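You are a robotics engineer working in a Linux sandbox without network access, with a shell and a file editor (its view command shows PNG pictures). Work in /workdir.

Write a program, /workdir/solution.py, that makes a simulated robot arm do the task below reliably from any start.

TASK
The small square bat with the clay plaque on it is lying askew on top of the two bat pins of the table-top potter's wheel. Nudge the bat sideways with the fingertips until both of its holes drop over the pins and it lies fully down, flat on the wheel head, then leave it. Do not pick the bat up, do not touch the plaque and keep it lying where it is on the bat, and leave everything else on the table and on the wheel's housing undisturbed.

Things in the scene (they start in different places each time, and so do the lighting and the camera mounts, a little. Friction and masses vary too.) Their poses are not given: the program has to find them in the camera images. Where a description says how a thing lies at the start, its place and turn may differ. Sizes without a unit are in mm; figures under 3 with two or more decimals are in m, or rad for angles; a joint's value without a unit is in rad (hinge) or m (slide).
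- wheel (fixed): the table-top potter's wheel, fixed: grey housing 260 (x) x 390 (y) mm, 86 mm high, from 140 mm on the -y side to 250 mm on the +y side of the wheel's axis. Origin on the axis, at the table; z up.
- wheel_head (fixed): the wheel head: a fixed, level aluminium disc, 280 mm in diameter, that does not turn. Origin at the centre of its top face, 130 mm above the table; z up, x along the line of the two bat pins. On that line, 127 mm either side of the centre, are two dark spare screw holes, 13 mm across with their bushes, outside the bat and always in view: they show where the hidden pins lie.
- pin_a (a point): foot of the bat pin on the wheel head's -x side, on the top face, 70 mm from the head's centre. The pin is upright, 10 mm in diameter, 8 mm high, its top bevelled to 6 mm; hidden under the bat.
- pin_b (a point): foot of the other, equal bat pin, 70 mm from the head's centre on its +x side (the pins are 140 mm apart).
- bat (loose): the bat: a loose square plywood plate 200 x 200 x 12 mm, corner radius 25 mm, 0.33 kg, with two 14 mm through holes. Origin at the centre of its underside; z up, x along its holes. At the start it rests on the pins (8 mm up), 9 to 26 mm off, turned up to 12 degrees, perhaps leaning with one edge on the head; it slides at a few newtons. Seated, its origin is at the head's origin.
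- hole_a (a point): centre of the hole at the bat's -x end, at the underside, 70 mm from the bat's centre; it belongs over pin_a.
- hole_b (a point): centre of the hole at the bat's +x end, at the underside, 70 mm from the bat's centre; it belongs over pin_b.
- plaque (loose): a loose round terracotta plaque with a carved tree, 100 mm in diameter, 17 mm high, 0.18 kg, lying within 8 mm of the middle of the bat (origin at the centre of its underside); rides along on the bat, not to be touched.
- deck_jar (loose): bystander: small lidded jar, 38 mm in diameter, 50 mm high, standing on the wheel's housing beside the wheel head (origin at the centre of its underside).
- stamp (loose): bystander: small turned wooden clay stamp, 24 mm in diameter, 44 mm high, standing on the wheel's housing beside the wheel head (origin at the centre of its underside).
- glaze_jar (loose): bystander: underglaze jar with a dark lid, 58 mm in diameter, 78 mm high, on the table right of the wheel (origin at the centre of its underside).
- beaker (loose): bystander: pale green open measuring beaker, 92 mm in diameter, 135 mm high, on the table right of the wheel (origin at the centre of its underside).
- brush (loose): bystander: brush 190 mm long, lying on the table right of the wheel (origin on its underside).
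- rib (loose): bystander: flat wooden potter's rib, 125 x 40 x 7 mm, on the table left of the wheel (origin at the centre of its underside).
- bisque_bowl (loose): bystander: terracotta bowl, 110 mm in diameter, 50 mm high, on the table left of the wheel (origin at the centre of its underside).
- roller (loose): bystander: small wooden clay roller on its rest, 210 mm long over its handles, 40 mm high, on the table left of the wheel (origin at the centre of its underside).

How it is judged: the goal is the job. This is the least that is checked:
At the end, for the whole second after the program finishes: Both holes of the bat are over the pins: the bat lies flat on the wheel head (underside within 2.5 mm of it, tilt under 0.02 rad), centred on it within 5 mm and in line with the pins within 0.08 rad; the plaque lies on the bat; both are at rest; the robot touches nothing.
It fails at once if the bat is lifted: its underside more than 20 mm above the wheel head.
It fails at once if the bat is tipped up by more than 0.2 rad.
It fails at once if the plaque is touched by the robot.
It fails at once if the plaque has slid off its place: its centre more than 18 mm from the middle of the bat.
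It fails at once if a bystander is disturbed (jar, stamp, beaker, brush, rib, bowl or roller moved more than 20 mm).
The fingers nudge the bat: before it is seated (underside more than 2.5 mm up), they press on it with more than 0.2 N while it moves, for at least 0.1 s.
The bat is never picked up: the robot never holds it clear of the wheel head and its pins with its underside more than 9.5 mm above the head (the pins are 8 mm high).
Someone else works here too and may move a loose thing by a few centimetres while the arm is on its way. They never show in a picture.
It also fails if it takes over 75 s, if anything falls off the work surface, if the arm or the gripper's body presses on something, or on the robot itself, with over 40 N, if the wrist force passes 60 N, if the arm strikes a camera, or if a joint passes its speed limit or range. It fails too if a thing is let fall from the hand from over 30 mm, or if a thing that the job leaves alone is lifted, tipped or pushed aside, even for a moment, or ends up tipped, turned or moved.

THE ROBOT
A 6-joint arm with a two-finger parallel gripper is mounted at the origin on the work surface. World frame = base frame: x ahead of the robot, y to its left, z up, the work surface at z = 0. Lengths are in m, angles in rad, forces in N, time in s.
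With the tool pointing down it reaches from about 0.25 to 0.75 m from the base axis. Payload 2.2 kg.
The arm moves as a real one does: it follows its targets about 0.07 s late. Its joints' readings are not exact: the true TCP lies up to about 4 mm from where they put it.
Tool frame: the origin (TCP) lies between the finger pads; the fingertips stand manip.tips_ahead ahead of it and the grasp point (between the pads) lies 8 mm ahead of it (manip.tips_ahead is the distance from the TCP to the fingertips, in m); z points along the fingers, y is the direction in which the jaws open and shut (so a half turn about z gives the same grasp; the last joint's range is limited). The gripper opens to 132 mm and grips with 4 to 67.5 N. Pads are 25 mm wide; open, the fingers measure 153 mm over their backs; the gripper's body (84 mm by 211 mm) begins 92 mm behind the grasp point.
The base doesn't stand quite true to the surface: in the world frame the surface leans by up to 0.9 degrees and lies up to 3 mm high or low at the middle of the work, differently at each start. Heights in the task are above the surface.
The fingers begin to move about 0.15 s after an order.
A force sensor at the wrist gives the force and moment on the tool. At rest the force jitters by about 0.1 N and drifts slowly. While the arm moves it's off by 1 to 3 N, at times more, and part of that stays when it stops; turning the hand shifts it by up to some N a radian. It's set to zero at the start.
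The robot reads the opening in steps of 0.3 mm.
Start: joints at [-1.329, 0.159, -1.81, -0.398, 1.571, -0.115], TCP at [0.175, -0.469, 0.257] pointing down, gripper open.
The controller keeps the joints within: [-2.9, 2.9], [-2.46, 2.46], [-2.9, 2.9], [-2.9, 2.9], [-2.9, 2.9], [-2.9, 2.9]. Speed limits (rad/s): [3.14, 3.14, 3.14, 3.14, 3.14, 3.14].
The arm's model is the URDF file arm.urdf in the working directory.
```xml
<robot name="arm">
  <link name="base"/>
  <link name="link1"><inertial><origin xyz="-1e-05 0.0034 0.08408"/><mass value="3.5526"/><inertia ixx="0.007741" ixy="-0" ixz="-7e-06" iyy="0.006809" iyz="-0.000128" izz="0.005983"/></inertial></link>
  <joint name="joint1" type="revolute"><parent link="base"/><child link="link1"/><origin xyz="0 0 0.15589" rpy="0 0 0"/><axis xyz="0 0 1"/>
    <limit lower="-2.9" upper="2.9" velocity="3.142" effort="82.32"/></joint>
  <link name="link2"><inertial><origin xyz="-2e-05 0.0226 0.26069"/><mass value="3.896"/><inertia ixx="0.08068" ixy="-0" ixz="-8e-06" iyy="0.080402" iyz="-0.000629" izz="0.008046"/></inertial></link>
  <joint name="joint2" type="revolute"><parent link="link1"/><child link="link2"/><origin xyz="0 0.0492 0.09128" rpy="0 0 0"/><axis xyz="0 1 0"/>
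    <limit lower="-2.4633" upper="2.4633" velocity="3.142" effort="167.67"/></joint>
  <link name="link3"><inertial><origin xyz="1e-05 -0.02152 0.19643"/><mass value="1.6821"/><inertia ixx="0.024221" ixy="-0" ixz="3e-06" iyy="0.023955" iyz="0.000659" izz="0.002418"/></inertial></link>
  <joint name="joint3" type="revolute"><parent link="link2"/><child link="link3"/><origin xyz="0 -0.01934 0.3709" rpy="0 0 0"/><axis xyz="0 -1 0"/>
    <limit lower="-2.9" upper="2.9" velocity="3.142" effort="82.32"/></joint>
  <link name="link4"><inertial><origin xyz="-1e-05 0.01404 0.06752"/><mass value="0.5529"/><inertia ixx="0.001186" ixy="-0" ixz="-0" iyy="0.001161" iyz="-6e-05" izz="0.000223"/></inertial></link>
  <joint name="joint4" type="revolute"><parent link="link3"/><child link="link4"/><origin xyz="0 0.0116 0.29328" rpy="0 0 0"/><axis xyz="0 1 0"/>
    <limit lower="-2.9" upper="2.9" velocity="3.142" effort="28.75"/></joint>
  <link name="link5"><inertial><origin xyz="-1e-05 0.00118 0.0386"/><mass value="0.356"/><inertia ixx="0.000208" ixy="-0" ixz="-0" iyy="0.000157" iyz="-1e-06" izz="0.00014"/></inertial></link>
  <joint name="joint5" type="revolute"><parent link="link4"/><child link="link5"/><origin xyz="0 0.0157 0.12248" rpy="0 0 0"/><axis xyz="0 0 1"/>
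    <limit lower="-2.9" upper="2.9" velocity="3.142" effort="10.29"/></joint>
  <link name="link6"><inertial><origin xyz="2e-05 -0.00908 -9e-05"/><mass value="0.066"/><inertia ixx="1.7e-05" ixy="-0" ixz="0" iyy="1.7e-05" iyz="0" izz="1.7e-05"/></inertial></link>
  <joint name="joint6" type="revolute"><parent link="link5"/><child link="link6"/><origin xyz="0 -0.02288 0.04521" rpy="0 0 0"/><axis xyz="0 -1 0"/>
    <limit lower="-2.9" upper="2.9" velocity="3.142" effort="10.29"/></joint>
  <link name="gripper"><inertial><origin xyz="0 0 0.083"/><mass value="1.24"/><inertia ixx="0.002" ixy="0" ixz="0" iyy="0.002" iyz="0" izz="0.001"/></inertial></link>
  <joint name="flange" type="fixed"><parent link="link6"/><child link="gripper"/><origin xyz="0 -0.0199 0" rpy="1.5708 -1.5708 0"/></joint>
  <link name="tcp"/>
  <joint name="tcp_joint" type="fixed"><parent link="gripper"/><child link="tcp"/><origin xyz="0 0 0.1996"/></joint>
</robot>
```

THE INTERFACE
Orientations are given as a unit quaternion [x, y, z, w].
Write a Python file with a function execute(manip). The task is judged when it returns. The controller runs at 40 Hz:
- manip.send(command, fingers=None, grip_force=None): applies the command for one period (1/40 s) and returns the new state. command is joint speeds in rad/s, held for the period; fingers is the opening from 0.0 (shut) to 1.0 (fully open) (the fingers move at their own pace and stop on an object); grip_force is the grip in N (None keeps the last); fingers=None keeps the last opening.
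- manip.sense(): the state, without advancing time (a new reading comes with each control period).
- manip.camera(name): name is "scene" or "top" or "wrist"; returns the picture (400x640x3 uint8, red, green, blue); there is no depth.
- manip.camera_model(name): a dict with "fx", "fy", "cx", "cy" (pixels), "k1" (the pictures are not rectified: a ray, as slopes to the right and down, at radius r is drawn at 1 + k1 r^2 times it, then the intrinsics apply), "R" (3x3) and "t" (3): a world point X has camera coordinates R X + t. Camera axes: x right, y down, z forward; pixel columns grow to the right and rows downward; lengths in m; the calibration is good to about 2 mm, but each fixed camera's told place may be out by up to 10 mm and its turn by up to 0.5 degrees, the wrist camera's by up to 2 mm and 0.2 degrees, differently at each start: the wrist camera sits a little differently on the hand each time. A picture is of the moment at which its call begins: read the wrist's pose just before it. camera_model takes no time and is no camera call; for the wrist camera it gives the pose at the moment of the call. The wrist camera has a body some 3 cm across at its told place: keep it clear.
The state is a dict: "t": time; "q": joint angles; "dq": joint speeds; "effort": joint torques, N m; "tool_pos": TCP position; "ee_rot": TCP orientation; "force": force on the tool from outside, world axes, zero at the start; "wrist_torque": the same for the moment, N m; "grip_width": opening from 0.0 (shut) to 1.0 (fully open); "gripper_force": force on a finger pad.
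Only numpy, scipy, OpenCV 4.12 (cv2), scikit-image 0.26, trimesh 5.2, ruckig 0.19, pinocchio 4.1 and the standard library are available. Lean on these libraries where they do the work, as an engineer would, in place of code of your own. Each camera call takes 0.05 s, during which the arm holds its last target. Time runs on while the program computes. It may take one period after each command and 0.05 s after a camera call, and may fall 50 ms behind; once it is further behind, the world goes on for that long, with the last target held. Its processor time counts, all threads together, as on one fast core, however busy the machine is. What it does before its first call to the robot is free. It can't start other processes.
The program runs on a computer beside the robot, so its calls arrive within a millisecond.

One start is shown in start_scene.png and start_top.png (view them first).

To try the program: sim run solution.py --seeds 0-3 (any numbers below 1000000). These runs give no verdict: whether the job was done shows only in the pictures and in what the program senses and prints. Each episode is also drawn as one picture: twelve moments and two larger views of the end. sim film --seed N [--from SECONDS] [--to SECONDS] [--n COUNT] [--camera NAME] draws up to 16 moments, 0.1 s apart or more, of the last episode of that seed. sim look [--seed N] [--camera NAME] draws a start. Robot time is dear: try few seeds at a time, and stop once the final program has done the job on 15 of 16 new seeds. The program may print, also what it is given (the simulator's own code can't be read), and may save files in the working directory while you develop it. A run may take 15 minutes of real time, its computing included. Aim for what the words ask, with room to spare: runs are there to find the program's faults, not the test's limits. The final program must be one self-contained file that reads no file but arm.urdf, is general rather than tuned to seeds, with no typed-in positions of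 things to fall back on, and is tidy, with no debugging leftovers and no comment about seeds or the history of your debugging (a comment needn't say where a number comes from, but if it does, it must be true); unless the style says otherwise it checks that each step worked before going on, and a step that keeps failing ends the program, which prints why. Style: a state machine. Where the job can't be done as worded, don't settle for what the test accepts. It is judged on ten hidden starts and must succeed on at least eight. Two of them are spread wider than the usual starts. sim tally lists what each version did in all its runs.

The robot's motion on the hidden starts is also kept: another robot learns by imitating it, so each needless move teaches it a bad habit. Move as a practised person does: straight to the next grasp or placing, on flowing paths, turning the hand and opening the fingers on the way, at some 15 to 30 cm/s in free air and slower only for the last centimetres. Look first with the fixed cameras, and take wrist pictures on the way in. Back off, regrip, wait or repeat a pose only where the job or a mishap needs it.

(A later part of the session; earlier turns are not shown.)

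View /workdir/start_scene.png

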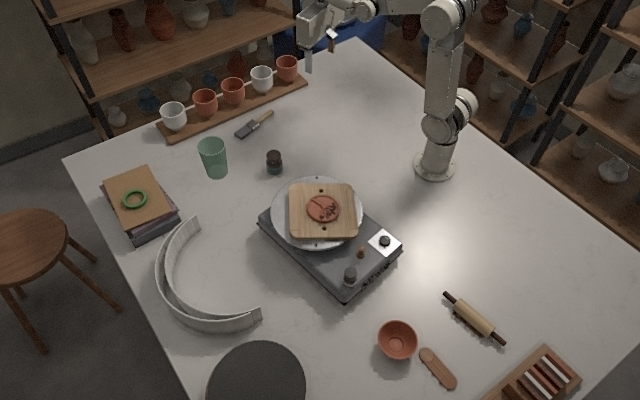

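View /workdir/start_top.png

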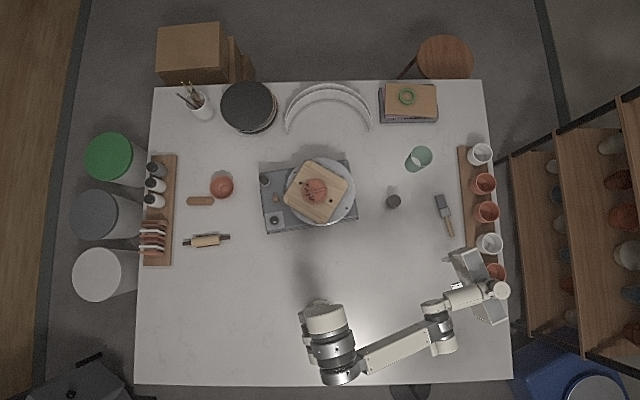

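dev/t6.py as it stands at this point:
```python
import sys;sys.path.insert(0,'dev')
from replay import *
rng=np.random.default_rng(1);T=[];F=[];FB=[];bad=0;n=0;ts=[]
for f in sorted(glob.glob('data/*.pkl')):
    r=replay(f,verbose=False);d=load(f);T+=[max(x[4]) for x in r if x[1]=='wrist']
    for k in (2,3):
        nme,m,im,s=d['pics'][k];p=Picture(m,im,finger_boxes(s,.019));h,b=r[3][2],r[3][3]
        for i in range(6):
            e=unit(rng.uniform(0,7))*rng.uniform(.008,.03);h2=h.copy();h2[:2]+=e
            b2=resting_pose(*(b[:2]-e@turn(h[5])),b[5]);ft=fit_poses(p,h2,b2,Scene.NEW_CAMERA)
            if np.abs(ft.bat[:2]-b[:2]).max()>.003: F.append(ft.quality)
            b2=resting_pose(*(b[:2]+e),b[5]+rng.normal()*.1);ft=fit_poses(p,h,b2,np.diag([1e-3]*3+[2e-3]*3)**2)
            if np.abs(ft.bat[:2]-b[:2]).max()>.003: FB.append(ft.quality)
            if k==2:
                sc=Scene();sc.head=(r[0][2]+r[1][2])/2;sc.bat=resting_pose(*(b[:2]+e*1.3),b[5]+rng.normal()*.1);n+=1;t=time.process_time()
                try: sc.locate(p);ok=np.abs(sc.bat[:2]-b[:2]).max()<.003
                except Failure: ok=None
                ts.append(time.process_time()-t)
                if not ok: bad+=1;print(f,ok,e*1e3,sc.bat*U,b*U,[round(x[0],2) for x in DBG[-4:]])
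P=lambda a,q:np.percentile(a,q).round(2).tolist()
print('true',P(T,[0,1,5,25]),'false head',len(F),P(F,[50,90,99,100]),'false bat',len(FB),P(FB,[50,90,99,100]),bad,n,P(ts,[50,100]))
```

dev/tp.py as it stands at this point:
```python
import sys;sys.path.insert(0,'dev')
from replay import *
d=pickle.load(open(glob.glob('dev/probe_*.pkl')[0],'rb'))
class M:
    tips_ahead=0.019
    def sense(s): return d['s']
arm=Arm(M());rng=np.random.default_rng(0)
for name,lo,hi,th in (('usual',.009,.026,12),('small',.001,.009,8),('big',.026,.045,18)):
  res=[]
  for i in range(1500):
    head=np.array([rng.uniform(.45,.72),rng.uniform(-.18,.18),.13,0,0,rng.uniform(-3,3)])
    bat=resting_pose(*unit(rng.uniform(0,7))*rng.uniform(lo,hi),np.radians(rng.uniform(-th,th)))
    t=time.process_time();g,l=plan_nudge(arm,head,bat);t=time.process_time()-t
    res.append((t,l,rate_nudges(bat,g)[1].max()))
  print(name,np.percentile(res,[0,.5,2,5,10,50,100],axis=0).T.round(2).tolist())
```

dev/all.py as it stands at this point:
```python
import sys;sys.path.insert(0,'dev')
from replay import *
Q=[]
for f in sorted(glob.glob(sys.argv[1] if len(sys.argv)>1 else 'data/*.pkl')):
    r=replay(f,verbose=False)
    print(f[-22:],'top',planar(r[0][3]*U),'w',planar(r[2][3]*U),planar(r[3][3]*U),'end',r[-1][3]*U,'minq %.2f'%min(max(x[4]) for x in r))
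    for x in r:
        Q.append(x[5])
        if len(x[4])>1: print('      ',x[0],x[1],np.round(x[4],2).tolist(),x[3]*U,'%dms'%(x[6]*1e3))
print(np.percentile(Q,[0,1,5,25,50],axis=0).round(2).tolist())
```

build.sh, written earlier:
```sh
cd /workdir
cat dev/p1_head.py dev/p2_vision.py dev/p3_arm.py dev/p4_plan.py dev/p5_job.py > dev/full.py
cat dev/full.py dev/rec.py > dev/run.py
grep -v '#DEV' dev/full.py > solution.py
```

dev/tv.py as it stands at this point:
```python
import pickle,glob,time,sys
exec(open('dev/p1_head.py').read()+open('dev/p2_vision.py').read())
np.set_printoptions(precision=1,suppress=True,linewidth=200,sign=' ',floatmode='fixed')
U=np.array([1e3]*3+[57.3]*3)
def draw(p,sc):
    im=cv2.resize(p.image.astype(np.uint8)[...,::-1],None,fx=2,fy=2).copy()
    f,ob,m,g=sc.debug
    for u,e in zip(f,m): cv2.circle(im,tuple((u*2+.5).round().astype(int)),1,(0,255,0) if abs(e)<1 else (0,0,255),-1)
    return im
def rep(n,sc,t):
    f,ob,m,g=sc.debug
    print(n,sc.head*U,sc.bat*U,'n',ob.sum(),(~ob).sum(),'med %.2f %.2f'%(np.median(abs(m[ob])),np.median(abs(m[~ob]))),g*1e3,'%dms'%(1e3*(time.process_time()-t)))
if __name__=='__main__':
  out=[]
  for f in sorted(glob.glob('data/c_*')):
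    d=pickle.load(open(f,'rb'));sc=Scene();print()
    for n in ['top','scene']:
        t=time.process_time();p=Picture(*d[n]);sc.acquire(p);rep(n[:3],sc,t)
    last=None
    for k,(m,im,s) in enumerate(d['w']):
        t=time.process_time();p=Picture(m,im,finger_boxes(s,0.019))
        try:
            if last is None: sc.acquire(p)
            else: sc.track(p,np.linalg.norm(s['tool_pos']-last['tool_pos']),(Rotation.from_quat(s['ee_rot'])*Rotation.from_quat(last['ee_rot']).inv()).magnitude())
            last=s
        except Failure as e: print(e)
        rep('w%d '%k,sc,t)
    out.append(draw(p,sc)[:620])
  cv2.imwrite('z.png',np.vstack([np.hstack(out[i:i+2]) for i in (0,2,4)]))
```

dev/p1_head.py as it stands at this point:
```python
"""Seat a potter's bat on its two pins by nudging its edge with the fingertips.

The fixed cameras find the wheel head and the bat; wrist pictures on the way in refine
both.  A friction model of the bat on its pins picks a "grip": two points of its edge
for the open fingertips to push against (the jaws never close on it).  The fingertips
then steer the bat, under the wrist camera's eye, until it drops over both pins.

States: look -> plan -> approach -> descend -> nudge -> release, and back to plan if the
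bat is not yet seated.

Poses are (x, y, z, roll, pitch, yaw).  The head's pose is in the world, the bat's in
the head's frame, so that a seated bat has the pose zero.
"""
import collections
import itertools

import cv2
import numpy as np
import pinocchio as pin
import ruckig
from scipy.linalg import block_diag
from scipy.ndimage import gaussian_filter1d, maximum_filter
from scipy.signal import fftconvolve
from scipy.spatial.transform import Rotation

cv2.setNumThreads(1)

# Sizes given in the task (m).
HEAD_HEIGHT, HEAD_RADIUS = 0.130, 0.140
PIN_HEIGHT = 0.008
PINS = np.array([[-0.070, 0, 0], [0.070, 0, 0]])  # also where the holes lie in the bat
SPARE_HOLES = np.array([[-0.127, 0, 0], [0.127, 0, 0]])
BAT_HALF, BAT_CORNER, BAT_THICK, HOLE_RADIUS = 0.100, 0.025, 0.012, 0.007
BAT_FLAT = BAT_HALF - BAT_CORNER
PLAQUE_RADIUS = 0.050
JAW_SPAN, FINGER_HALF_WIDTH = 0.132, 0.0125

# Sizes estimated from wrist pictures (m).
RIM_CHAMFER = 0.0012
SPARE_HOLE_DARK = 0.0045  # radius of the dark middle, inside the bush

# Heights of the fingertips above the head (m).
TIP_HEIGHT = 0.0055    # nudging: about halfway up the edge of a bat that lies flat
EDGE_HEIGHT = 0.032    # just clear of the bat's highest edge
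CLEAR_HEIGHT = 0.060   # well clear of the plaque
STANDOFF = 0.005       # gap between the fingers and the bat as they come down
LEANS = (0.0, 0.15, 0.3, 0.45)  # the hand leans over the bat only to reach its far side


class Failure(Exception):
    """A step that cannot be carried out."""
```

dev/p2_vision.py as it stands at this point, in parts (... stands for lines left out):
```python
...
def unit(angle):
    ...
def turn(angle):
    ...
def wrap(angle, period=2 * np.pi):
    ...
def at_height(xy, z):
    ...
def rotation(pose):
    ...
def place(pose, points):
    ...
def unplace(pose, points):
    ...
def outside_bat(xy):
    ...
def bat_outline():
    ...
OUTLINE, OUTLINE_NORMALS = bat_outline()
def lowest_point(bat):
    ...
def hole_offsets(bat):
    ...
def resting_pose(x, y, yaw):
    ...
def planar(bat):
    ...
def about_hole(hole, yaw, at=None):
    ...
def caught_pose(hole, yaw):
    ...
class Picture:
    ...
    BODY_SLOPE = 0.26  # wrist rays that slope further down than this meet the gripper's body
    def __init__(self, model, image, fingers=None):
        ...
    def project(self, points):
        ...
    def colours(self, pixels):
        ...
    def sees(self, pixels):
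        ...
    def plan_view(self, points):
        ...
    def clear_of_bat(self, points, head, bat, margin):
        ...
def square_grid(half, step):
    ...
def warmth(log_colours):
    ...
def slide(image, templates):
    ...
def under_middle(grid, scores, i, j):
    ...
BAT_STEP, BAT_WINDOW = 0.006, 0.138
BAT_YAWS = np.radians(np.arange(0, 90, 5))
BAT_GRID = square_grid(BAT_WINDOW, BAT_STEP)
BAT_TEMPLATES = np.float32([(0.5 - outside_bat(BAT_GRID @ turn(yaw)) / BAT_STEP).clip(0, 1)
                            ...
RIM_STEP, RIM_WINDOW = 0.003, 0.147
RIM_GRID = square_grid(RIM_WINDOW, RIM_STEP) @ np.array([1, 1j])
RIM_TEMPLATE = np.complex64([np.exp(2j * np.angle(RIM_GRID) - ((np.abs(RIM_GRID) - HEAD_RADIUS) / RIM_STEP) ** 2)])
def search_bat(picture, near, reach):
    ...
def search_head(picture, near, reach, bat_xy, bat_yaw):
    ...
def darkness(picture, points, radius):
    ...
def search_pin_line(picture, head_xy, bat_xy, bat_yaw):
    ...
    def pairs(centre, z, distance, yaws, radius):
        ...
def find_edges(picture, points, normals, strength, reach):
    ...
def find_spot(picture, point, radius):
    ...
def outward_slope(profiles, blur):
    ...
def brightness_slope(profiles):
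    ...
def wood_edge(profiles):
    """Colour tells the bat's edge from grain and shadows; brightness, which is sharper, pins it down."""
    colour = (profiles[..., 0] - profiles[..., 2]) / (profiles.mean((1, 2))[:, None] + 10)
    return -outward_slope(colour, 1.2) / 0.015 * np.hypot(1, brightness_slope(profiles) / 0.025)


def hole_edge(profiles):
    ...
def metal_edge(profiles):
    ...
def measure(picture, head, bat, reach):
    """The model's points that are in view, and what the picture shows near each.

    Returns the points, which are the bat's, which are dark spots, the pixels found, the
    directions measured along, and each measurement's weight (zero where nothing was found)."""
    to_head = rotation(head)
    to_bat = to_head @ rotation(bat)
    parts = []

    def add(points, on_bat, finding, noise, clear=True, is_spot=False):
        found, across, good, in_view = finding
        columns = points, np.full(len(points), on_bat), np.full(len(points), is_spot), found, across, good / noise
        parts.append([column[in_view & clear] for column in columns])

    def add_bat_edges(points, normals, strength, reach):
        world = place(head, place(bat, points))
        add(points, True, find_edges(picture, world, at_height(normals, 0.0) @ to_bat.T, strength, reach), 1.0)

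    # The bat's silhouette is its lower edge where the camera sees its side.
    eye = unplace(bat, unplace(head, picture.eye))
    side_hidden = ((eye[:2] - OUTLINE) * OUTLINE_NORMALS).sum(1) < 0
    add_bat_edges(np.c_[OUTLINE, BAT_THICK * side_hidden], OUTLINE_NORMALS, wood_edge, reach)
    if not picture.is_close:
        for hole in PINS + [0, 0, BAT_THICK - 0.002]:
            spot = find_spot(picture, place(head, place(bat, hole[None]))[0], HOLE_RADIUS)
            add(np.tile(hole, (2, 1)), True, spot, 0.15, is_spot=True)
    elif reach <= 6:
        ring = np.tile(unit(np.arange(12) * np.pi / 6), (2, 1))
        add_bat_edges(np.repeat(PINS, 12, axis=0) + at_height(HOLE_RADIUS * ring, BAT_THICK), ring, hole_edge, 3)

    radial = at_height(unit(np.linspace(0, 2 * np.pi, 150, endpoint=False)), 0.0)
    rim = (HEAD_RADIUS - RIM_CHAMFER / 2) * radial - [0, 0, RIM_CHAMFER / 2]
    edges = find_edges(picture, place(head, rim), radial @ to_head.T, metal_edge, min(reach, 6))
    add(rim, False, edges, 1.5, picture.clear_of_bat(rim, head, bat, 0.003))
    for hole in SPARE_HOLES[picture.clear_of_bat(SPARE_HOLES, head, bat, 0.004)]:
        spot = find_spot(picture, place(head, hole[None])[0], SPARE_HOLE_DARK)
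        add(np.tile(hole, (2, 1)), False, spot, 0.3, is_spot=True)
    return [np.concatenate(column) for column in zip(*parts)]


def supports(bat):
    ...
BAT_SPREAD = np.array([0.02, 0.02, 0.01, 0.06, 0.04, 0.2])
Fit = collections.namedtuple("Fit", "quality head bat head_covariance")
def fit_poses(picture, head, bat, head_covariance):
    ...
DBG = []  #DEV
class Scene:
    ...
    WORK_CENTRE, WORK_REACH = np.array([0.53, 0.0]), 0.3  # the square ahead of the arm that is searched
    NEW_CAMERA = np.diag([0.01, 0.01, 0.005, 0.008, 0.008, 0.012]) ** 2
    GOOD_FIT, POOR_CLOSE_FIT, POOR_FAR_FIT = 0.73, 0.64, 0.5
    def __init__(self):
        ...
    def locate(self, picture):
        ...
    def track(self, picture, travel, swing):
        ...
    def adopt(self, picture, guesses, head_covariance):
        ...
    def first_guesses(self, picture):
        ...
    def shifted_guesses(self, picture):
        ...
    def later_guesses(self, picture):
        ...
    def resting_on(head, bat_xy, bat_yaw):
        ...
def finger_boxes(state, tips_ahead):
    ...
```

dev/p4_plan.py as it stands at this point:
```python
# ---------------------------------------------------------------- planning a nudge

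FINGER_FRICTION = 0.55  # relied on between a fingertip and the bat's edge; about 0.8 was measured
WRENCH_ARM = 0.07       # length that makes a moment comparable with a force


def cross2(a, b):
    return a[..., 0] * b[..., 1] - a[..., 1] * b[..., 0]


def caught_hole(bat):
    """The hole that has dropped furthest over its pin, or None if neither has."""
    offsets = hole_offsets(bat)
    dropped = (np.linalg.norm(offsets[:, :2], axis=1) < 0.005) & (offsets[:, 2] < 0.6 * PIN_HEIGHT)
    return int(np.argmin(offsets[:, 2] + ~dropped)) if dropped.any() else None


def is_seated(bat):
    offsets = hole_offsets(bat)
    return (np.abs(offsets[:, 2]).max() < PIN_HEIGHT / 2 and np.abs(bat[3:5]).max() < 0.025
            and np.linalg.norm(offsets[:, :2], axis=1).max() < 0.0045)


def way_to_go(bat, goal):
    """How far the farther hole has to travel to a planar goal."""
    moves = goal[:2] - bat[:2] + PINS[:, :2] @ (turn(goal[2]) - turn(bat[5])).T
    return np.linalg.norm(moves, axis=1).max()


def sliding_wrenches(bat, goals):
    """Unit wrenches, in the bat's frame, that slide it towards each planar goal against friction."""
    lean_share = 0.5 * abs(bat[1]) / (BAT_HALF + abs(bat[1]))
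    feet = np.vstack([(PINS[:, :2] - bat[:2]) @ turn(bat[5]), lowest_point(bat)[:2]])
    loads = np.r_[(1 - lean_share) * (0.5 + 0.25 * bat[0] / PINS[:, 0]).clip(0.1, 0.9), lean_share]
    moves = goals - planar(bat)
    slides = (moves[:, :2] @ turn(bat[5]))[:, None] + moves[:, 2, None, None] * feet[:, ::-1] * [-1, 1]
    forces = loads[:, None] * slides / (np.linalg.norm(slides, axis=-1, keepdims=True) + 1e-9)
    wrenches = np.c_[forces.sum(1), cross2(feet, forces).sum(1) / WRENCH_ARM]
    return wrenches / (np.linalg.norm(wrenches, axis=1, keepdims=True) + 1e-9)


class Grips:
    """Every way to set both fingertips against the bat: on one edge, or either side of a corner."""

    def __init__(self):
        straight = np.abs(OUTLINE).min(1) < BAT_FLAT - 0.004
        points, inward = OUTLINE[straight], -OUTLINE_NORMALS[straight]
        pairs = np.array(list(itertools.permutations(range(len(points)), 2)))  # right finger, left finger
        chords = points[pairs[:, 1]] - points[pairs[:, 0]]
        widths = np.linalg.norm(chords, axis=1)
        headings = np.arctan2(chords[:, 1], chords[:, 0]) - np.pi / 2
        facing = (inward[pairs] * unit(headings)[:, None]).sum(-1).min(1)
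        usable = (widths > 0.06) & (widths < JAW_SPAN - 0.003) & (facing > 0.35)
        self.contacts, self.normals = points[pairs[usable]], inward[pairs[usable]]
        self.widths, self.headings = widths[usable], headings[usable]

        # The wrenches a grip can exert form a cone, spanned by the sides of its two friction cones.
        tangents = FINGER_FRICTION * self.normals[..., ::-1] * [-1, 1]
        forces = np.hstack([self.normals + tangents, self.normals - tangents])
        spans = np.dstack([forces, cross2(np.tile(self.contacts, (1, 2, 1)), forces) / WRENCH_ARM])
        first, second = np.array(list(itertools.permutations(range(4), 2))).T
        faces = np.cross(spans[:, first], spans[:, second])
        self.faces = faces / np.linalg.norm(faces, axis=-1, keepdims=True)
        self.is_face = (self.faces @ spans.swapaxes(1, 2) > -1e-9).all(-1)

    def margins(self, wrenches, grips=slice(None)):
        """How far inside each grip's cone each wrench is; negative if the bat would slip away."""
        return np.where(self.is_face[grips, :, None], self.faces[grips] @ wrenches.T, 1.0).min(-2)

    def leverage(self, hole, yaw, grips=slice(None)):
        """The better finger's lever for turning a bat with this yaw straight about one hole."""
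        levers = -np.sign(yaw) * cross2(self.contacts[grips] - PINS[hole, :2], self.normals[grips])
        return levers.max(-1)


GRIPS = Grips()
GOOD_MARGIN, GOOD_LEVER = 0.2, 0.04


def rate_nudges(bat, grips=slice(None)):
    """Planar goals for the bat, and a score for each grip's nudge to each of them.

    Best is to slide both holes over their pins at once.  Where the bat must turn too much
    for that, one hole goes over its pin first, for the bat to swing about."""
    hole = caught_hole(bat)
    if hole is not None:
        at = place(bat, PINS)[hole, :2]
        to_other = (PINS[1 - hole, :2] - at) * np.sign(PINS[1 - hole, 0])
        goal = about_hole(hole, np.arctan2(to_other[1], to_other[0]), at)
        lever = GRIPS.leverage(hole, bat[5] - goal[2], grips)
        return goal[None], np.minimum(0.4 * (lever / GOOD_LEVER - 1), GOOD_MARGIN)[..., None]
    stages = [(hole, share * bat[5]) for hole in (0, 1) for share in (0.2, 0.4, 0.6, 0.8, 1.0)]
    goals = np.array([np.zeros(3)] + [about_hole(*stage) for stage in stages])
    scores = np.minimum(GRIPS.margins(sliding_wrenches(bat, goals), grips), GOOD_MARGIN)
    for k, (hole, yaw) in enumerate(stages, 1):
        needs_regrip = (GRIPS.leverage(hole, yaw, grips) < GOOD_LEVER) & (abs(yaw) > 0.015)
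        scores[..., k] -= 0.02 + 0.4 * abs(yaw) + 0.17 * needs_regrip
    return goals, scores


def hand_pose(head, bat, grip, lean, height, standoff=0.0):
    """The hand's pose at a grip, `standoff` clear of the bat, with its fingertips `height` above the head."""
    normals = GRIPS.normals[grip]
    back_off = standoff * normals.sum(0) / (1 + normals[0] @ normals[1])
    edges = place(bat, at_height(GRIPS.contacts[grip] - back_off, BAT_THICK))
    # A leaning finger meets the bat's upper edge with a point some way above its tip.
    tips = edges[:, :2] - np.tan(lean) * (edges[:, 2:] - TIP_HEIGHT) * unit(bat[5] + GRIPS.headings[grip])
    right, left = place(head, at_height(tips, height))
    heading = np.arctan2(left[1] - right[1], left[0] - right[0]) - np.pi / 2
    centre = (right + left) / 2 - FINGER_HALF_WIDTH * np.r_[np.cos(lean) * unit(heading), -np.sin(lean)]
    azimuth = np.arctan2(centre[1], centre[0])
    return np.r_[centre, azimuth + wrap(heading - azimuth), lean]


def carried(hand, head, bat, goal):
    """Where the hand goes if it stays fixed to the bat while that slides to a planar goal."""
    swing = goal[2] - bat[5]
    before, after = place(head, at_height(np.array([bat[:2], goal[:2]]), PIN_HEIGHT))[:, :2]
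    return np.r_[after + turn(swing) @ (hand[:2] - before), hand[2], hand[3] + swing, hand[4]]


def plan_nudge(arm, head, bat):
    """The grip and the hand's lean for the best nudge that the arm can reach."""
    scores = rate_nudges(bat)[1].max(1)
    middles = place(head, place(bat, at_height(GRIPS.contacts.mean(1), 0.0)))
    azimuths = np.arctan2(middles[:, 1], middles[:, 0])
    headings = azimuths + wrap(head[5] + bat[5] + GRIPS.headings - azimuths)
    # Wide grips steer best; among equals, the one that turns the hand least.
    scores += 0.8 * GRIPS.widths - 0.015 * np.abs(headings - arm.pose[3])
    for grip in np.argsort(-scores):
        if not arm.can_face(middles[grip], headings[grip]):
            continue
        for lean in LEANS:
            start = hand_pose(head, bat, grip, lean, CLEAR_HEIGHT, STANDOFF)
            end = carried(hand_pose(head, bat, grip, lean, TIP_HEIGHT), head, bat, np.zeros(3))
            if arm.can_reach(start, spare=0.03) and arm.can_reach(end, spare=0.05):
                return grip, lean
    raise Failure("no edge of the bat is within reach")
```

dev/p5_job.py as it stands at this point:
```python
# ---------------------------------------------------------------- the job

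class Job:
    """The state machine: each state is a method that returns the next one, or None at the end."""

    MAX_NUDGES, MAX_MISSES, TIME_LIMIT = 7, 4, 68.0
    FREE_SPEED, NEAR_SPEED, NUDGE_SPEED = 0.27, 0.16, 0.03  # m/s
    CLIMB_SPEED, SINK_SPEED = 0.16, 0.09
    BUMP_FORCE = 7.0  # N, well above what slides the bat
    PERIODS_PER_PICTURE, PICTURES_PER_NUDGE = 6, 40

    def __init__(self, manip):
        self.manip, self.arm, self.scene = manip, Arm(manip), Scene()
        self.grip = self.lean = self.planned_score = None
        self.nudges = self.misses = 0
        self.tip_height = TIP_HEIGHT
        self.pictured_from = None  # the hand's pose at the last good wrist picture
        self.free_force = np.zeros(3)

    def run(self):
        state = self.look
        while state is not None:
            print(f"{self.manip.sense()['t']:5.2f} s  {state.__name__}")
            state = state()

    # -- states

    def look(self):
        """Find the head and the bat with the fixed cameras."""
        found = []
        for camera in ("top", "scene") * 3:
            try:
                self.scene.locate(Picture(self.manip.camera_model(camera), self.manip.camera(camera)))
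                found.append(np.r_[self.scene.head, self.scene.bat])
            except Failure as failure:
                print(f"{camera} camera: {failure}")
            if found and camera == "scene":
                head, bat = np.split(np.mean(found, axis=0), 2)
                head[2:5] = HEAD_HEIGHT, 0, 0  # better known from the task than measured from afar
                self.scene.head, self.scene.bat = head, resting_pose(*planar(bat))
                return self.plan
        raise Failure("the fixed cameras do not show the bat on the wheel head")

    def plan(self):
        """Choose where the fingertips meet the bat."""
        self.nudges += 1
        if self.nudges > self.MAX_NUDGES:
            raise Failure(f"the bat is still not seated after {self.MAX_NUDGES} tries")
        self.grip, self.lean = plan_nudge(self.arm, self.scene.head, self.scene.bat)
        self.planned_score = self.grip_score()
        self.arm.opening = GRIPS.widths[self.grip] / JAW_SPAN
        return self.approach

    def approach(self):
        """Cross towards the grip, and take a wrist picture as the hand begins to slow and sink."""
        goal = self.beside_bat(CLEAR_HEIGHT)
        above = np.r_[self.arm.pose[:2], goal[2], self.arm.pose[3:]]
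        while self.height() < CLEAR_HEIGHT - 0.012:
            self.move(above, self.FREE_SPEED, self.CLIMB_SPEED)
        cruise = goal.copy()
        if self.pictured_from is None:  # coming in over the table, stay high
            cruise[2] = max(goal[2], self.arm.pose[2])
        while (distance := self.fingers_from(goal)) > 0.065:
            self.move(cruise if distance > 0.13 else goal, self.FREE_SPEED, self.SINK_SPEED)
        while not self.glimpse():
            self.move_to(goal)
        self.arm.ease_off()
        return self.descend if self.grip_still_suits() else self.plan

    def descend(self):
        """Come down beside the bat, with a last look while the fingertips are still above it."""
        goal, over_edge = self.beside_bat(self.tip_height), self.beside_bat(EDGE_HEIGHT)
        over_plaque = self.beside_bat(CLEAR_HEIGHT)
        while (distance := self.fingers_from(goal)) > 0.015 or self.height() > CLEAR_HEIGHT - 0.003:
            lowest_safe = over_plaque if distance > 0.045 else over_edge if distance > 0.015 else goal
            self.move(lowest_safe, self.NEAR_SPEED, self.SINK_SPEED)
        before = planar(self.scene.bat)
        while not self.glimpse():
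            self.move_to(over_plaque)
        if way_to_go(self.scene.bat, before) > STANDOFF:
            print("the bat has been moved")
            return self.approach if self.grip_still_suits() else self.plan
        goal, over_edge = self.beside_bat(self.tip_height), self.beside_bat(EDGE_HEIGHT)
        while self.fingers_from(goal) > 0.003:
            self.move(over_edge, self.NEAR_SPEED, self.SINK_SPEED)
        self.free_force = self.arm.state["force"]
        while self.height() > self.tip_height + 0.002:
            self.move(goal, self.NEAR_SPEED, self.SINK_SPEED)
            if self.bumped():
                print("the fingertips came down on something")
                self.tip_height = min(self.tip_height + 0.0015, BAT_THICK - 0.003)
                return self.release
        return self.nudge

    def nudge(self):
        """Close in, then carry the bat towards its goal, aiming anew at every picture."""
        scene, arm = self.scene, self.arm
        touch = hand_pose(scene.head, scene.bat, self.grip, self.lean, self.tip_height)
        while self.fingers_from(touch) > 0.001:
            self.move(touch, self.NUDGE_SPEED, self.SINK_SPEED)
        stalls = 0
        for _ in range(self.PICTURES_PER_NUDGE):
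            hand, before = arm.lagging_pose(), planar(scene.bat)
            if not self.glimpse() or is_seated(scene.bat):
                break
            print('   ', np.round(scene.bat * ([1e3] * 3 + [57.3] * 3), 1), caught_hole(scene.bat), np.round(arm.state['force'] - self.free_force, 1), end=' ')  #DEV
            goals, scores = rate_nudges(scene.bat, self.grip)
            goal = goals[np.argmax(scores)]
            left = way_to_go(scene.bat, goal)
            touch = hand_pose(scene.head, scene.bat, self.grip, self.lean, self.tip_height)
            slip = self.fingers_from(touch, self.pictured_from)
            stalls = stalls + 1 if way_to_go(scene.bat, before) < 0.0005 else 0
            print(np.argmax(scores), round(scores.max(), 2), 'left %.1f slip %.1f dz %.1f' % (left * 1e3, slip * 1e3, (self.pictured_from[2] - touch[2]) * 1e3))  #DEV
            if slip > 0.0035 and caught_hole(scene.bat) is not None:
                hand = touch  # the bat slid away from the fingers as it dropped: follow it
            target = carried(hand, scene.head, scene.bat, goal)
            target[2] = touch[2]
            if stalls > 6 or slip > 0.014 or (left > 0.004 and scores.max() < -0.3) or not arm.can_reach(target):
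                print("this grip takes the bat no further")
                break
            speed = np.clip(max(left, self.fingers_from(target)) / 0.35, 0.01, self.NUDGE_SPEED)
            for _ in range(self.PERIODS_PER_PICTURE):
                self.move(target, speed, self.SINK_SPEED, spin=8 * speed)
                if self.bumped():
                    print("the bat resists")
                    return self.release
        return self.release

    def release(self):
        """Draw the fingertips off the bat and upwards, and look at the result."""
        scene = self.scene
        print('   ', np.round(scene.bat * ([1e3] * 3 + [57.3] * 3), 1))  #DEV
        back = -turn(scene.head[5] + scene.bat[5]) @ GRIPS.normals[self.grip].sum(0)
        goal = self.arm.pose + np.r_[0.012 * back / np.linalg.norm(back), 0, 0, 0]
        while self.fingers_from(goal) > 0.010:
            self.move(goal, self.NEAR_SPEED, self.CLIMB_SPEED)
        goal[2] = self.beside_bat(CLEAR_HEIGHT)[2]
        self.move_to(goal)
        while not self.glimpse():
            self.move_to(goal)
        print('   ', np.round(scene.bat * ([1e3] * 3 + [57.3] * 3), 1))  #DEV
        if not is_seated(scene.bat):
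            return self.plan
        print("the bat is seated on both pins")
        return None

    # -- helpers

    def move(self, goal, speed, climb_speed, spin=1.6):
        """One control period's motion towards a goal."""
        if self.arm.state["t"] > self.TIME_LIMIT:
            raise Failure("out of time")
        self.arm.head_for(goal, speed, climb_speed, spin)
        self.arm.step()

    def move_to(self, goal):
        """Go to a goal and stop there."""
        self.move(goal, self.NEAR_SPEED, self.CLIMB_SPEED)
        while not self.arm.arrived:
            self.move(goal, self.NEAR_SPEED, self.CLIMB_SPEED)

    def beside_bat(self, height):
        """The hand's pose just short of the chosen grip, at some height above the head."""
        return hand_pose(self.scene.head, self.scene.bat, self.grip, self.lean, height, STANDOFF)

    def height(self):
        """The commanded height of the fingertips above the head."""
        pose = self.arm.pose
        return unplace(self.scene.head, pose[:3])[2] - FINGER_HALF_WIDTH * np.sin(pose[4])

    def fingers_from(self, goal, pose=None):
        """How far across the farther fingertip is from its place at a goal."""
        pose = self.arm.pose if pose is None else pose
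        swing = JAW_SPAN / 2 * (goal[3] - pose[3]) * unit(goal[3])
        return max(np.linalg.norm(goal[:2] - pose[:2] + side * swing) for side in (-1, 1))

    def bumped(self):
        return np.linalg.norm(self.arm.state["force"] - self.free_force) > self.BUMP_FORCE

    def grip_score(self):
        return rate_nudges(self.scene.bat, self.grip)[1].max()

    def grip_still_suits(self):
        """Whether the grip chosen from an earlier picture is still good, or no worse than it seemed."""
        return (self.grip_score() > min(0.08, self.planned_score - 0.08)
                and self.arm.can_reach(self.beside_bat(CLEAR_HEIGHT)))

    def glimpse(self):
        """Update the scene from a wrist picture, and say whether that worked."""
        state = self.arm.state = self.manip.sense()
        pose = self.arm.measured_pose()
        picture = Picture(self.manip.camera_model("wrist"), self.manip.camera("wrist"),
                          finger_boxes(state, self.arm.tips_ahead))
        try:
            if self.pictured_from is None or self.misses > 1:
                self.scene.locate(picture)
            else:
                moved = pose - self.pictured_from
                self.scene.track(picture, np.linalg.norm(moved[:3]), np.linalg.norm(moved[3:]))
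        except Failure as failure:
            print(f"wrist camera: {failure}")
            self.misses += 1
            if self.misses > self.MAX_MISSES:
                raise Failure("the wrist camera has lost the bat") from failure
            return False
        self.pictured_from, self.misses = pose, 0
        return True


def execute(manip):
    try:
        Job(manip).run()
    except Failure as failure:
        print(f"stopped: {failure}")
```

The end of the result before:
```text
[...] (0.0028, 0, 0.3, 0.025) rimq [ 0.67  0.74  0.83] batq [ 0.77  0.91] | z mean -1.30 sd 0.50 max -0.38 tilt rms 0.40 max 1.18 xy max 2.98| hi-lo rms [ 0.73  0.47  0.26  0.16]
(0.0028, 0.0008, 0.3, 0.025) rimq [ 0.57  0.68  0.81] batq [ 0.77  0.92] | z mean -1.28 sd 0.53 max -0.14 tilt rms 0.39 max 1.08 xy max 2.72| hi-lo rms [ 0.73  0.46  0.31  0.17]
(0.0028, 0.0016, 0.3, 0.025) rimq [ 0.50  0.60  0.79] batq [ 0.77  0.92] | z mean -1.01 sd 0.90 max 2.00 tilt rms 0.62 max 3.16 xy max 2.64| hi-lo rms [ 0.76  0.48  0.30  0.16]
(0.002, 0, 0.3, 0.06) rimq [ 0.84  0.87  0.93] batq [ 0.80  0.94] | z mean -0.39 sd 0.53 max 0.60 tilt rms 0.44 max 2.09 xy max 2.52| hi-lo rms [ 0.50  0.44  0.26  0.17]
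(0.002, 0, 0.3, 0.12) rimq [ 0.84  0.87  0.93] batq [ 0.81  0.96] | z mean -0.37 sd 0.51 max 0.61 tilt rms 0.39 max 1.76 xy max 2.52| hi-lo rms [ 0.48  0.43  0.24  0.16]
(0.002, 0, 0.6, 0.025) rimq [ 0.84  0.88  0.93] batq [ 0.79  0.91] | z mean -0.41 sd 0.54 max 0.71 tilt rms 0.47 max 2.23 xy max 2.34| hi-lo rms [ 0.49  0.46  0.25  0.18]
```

```bash
cd /workdir; python3 - <<'E'
s=open('dev/p1_head.py').read()
s=s.replace("RIM_CHAMFER = 0.0012","RIM_CHAMFER = 0.0018").replace("SPARE_HOLE_DARK = 0.0045  # radius of the dark middle, inside the bush\n","SPARE_HOLE_DARK, SPARE_HOLE_RISE = 0.0045, 0.0008  # the dark middle's radius and its apparent height\n")
open('dev/p1_head.py','w').write(s)
s=open('dev/p2_vision.py').read()
s=s.replace("for hole in SPARE_HOLES[picture.clear_of_bat(SPARE_HOLES, head, bat, 0.004)]:","for hole in SPARE_HOLES[picture.clear_of_bat(SPARE_HOLES, head, bat, 0.004)] + [0, 0, SPARE_HOLE_RISE]:")
s=s.replace("brightness_slope(profiles) / 0.025","brightness_slope(profiles) / 0.1")
s=s.replace("def add(points","def add(points")
open('dev/p2_vision.py','w').write(s)

s=open('dev/p4_plan.py').read()
a=s.index("def is_seated");b=s.index("def way_to_go")
s=s[:a]+'''def is_seated(bat):
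    """Both holes are at their pins and the bat is down: on one pin its middle would be 4.7 mm up."""
    return bat[2] < 0.0024 and np.linalg.norm(hole_offsets(bat)[:, :2], axis=1).max() < 0.0045


'''+s[b:]
a=s.index("    stages = [");b=s.index("def hand_pose")
s=s[:a]+'''    stages = [(hole, share * bat[5]) for hole in (0, 1) for share in (0.2, 0.4, 0.6, 0.8, 1.0)]
    goals = np.array([np.zeros(3)] + [about_hole(*stage) for stage in stages])
    scores = np.minimum(GRIPS.margins(sliding_wrenches(bat, goals), grips), GOOD_MARGIN)

    # Even on the direct way the nearer hole catches first, and leaves a small swing to do.
    offsets = hole_offsets(bat)[:, :2]
    distances = np.linalg.norm(offsets, axis=1)
    near, far = np.argsort(distances)
    swings = [(near, offsets[far, 1] * CATCH / max(distances[near], CATCH) / (2 * PINS[far, 0]))] + stages
    for k, (hole, yaw) in enumerate(swings):
        weakness = np.clip(1 - GRIPS.leverage(hole, yaw, grips) / GOOD_LEVER, 0, 1)
        scores[..., k] -= 0.2 * weakness ** 2 * min(abs(yaw) / 0.04, 1) + (0.02 + 0.4 * abs(yaw)) * (k > 0)
    return goals, scores


'''+s[b:]
s=s.replace("GOOD_MARGIN, GOOD_LEVER = 0.2, 0.04","GOOD_MARGIN, GOOD_LEVER = 0.2, 0.1\nCATCH = 0.0035  # a hole this near its pin slides down the pin's bevel")
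s=s.replace("np.minimum(0.4 * (lever / GOOD_LEVER - 1), GOOD_MARGIN)[..., None]","(GOOD_MARGIN - 0.6 * np.clip(1 - lever / GOOD_LEVER, 0, 1) ** 2)[..., None]")
s=s.replace('''def plan_nudge(''','''def catch_up(hand, touch, head, bat, grip):
    """The least move of the hand that closes any clear gap between its fingertips and the bat."""
    normals = GRIPS.normals[grip] @ turn(head[5] + bat[5]).T
    corners = np.c_[np.full(2, FINGER_HALF_WIDTH), np.array([-0.5, 0.5]) * GRIPS.widths[grip]] @ turn(hand[3]).T
    closing = np.c_[normals, cross2(corners, normals) / WRENCH_ARM]
    gaps = closing @ np.r_[touch[:2] - hand[:2], (touch[3] - hand[3]) * WRENCH_ARM]
    x, y, swing = np.linalg.pinv(closing) @ np.maximum(gaps - 0.0015, 0)
    return np.array([x, y, 0, swing / WRENCH_ARM, 0])


def plan_nudge(''')
open('dev/p4_plan.py','w').write(s)

s=open('dev/p5_job.py').read()
a=s.index("    def nudge");b=s.index("    def release")
s=s[:a]+'''    def nudge(self):
        """Close in, then carry the bat towards its goal, aiming anew at every picture."""
        scene = self.scene
        touch = self.at_bat()
        while self.fingers_from(touch) > 0.001:
            self.move(touch, self.NUDGE_SPEED, self.SINK_SPEED)
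        stalls, aim = 0, None
        for _ in range(self.PICTURES_PER_NUDGE):
            before = planar(scene.bat)
            seen = self.glimpse()
            if is_seated(scene.bat):
                break
            stalls = stalls + 1 if way_to_go(scene.bat, before) < 0.0005 else 0
            if seen or aim is None:
                aim = self.aim()
            if aim is None or stalls > 6:
                print("this grip takes the bat no further")
                break
            # Without a picture, finish the stroke by feel and judge it from above.
            if not self.push(*aim, self.PERIODS_PER_PICTURE if seen else None) or not seen:
                break
        return self.release

'''+s[b:]
s=s.replace('''    def move(self, goal''','''    def aim(self):
        """The hand's target and speed for the rest of the nudge, or None if this grip cannot do it."""
        head, bat = self.scene.head, self.scene.bat
        goals, scores = rate_nudges(bat, self.grip)
        goal = goals[np.argmax(scores)]
        left = way_to_go(bat, goal)
        hand, measured, touch = self.arm.lagging_pose(), self.arm.measured_pose(), self.at_bat()
        if caught_hole(bat) is not None:  # in dropping, the bat slides ahead of the fingers
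            hand += catch_up(measured, touch, head, bat, self.grip)
        target = carried(hand, head, bat, goal)
        target[2] = touch[2]
        slipped_off = self.fingers_from(touch, measured) > 0.014
        print('   ', np.round(bat * ([1e3] * 3 + [57.3] * 3), 1), caught_hole(bat), np.round(self.arm.state['force'] - self.free_force, 1), np.argmax(scores), round(scores.max(), 2), 'left %.1f slip %.1f dz %.1f' % (left * 1e3, self.fingers_from(touch, measured) * 1e3, (measured[2] - touch[2]) * 1e3), np.round(catch_up(measured, touch, head, bat, self.grip)[[0, 1, 3]] * [1e3, 1e3, 57], 1) if caught_hole(bat) is not None else '')  #DEV
        if slipped_off or (left > 0.004 and scores.max() < -0.3) or not self.arm.can_reach(target):
            return None
        return target, np.clip(max(left, self.fingers_from(target)) / 0.35, 0.01, self.NUDGE_SPEED)

    def push(self, target, speed, periods):
        """Push towards a target for some periods, or all the way; False if the bat resists."""
        for period in itertools.count(1):
            self.move(target, speed, self.SINK_SPEED, spin=8 * speed)
            if self.bumped():
                print("the bat resists")
                return False
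            if period == periods or (periods is None and self.arm.arrived):
                return True

    def move(self, goal''',1)
s=s.replace('''    def beside_bat(self''','''    def at_bat(self):
        """The hand's pose with its fingertips against the bat."""
        return hand_pose(self.scene.head, self.scene.bat, self.grip, self.lean, self.tip_height)

    def beside_bat(self''')
open('dev/p5_job.py','w').write(s)
E
sh dev/build.sh; export OMP_NUM_THREADS=1; python3 dev/kin.py 3 >/tmp/k1 & python3 dev/t6.py > /tmp/k2 2>/dev/null & python3 dev/tp.py > /tmp/k3 & python3 dev/all.py | grep -v minq; wait; cat /tmp/k[123]
```

```text
       1 scene [0.69, 0.7, 0.7, 0.45] [-16.2  17.1   6.9  -3.7  -0.1   8.9] 173ms
       1 scene [0.69, 0.68, 0.68, 0.44] [-15.7  16.7   7.0  -3.8  -0.1   8.6] 158ms
[[0.69, 0.79], [0.75, 0.82], [0.93, 0.89], [0.96, 0.95], [0.98, 0.98]]
multi 2 [660.8 117.4 -64.3] [  5.6  -8.3 -13.4] 9.1
true [0.8, 0.87, 0.91, 0.95] false head 293 [0.2, 0.37, 0.53, 0.62] false bat 135 [0.29, 0.44, 0.58, 0.62] 0 180 [0.1, 0.18]
usual [[0.01, 0.01, 0.01, 0.01, 0.01, 0.01, 0.09], [0.0, 0.0, 0.0, 0.0, 0.0, 0.0, 0.45], [-0.04, 0.03, 0.06, 0.1, 0.14, 0.2, 0.2]]
small [[0.01, 0.01, 0.01, 0.01, 0.01, 0.01, 0.25], [0.0, 0.0, 0.0, 0.0, 0.0, 0.0, 0.45], [-0.06, 0.0, 0.05, 0.09, 0.11, 0.18, 0.2]]
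big [[0.0, 0.0, 0.01, 0.01, 0.01, 0.01, 0.24], [0.0, 0.0, 0.0, 0.0, 0.0, 0.0, 0.45], [-0.24, 0.01, 0.1, 0.14, 0.17, 0.2, 0.2]]
Traceback (most recent call last):
  File "/workdir/dev/kin.py", line 40, in <module>
    with contextlib.redirect_stdout(o): j.run()
                                        ~~~~~^^
  File "<string>", line 808, in run
  File "<string>", line 860, in descend
  File "/workdir/dev/kin.py", line 29, in move
    Job.move(s,*a,**k);p=s.arm.pose
    ~~~~~~~~^^^^^^^^^^
  File "<string>", line 954, in move
  File "<string>", line 611, in step
  File "<string>", line 522, in step
ruckig.RuckigError: 
[ruckig] error in step 2 in dof: 2 for t sync: 0.248504 input: 
inp.current_position = [0.6827733532349008, -0.2543263699403316, 2.31402759901543, 0.0001546307512060682]
inp.current_velocity = [0.09291268492530955, 0.07875091703425526, 0.5842449542963057, -0.0006390295139454068]
inp.current_acceleration = [-0.4732322525143508, -0.3761668537867062, -3.149231029480783, 0]
inp.target_position = [0.6917480925948717, -0.2463238220743621, 2.370304324493946, 0]
inp.target_velocity = [0, 0, 0, 0]
inp.target_acceleration = [0, 0, 0, 0]
inp.max_velocity = [0.119349359341409, 0.106563269585703, 1.6, 0.5]
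inp.max_acceleration = [0.5, 0.5, 3.5, 2]
inp.max_jerk = [4, 4, 25, 15]
inp.max_position = [inf, inf, inf, inf]
inp.min_position = [-inf, -inf, -inf, -inf]
```

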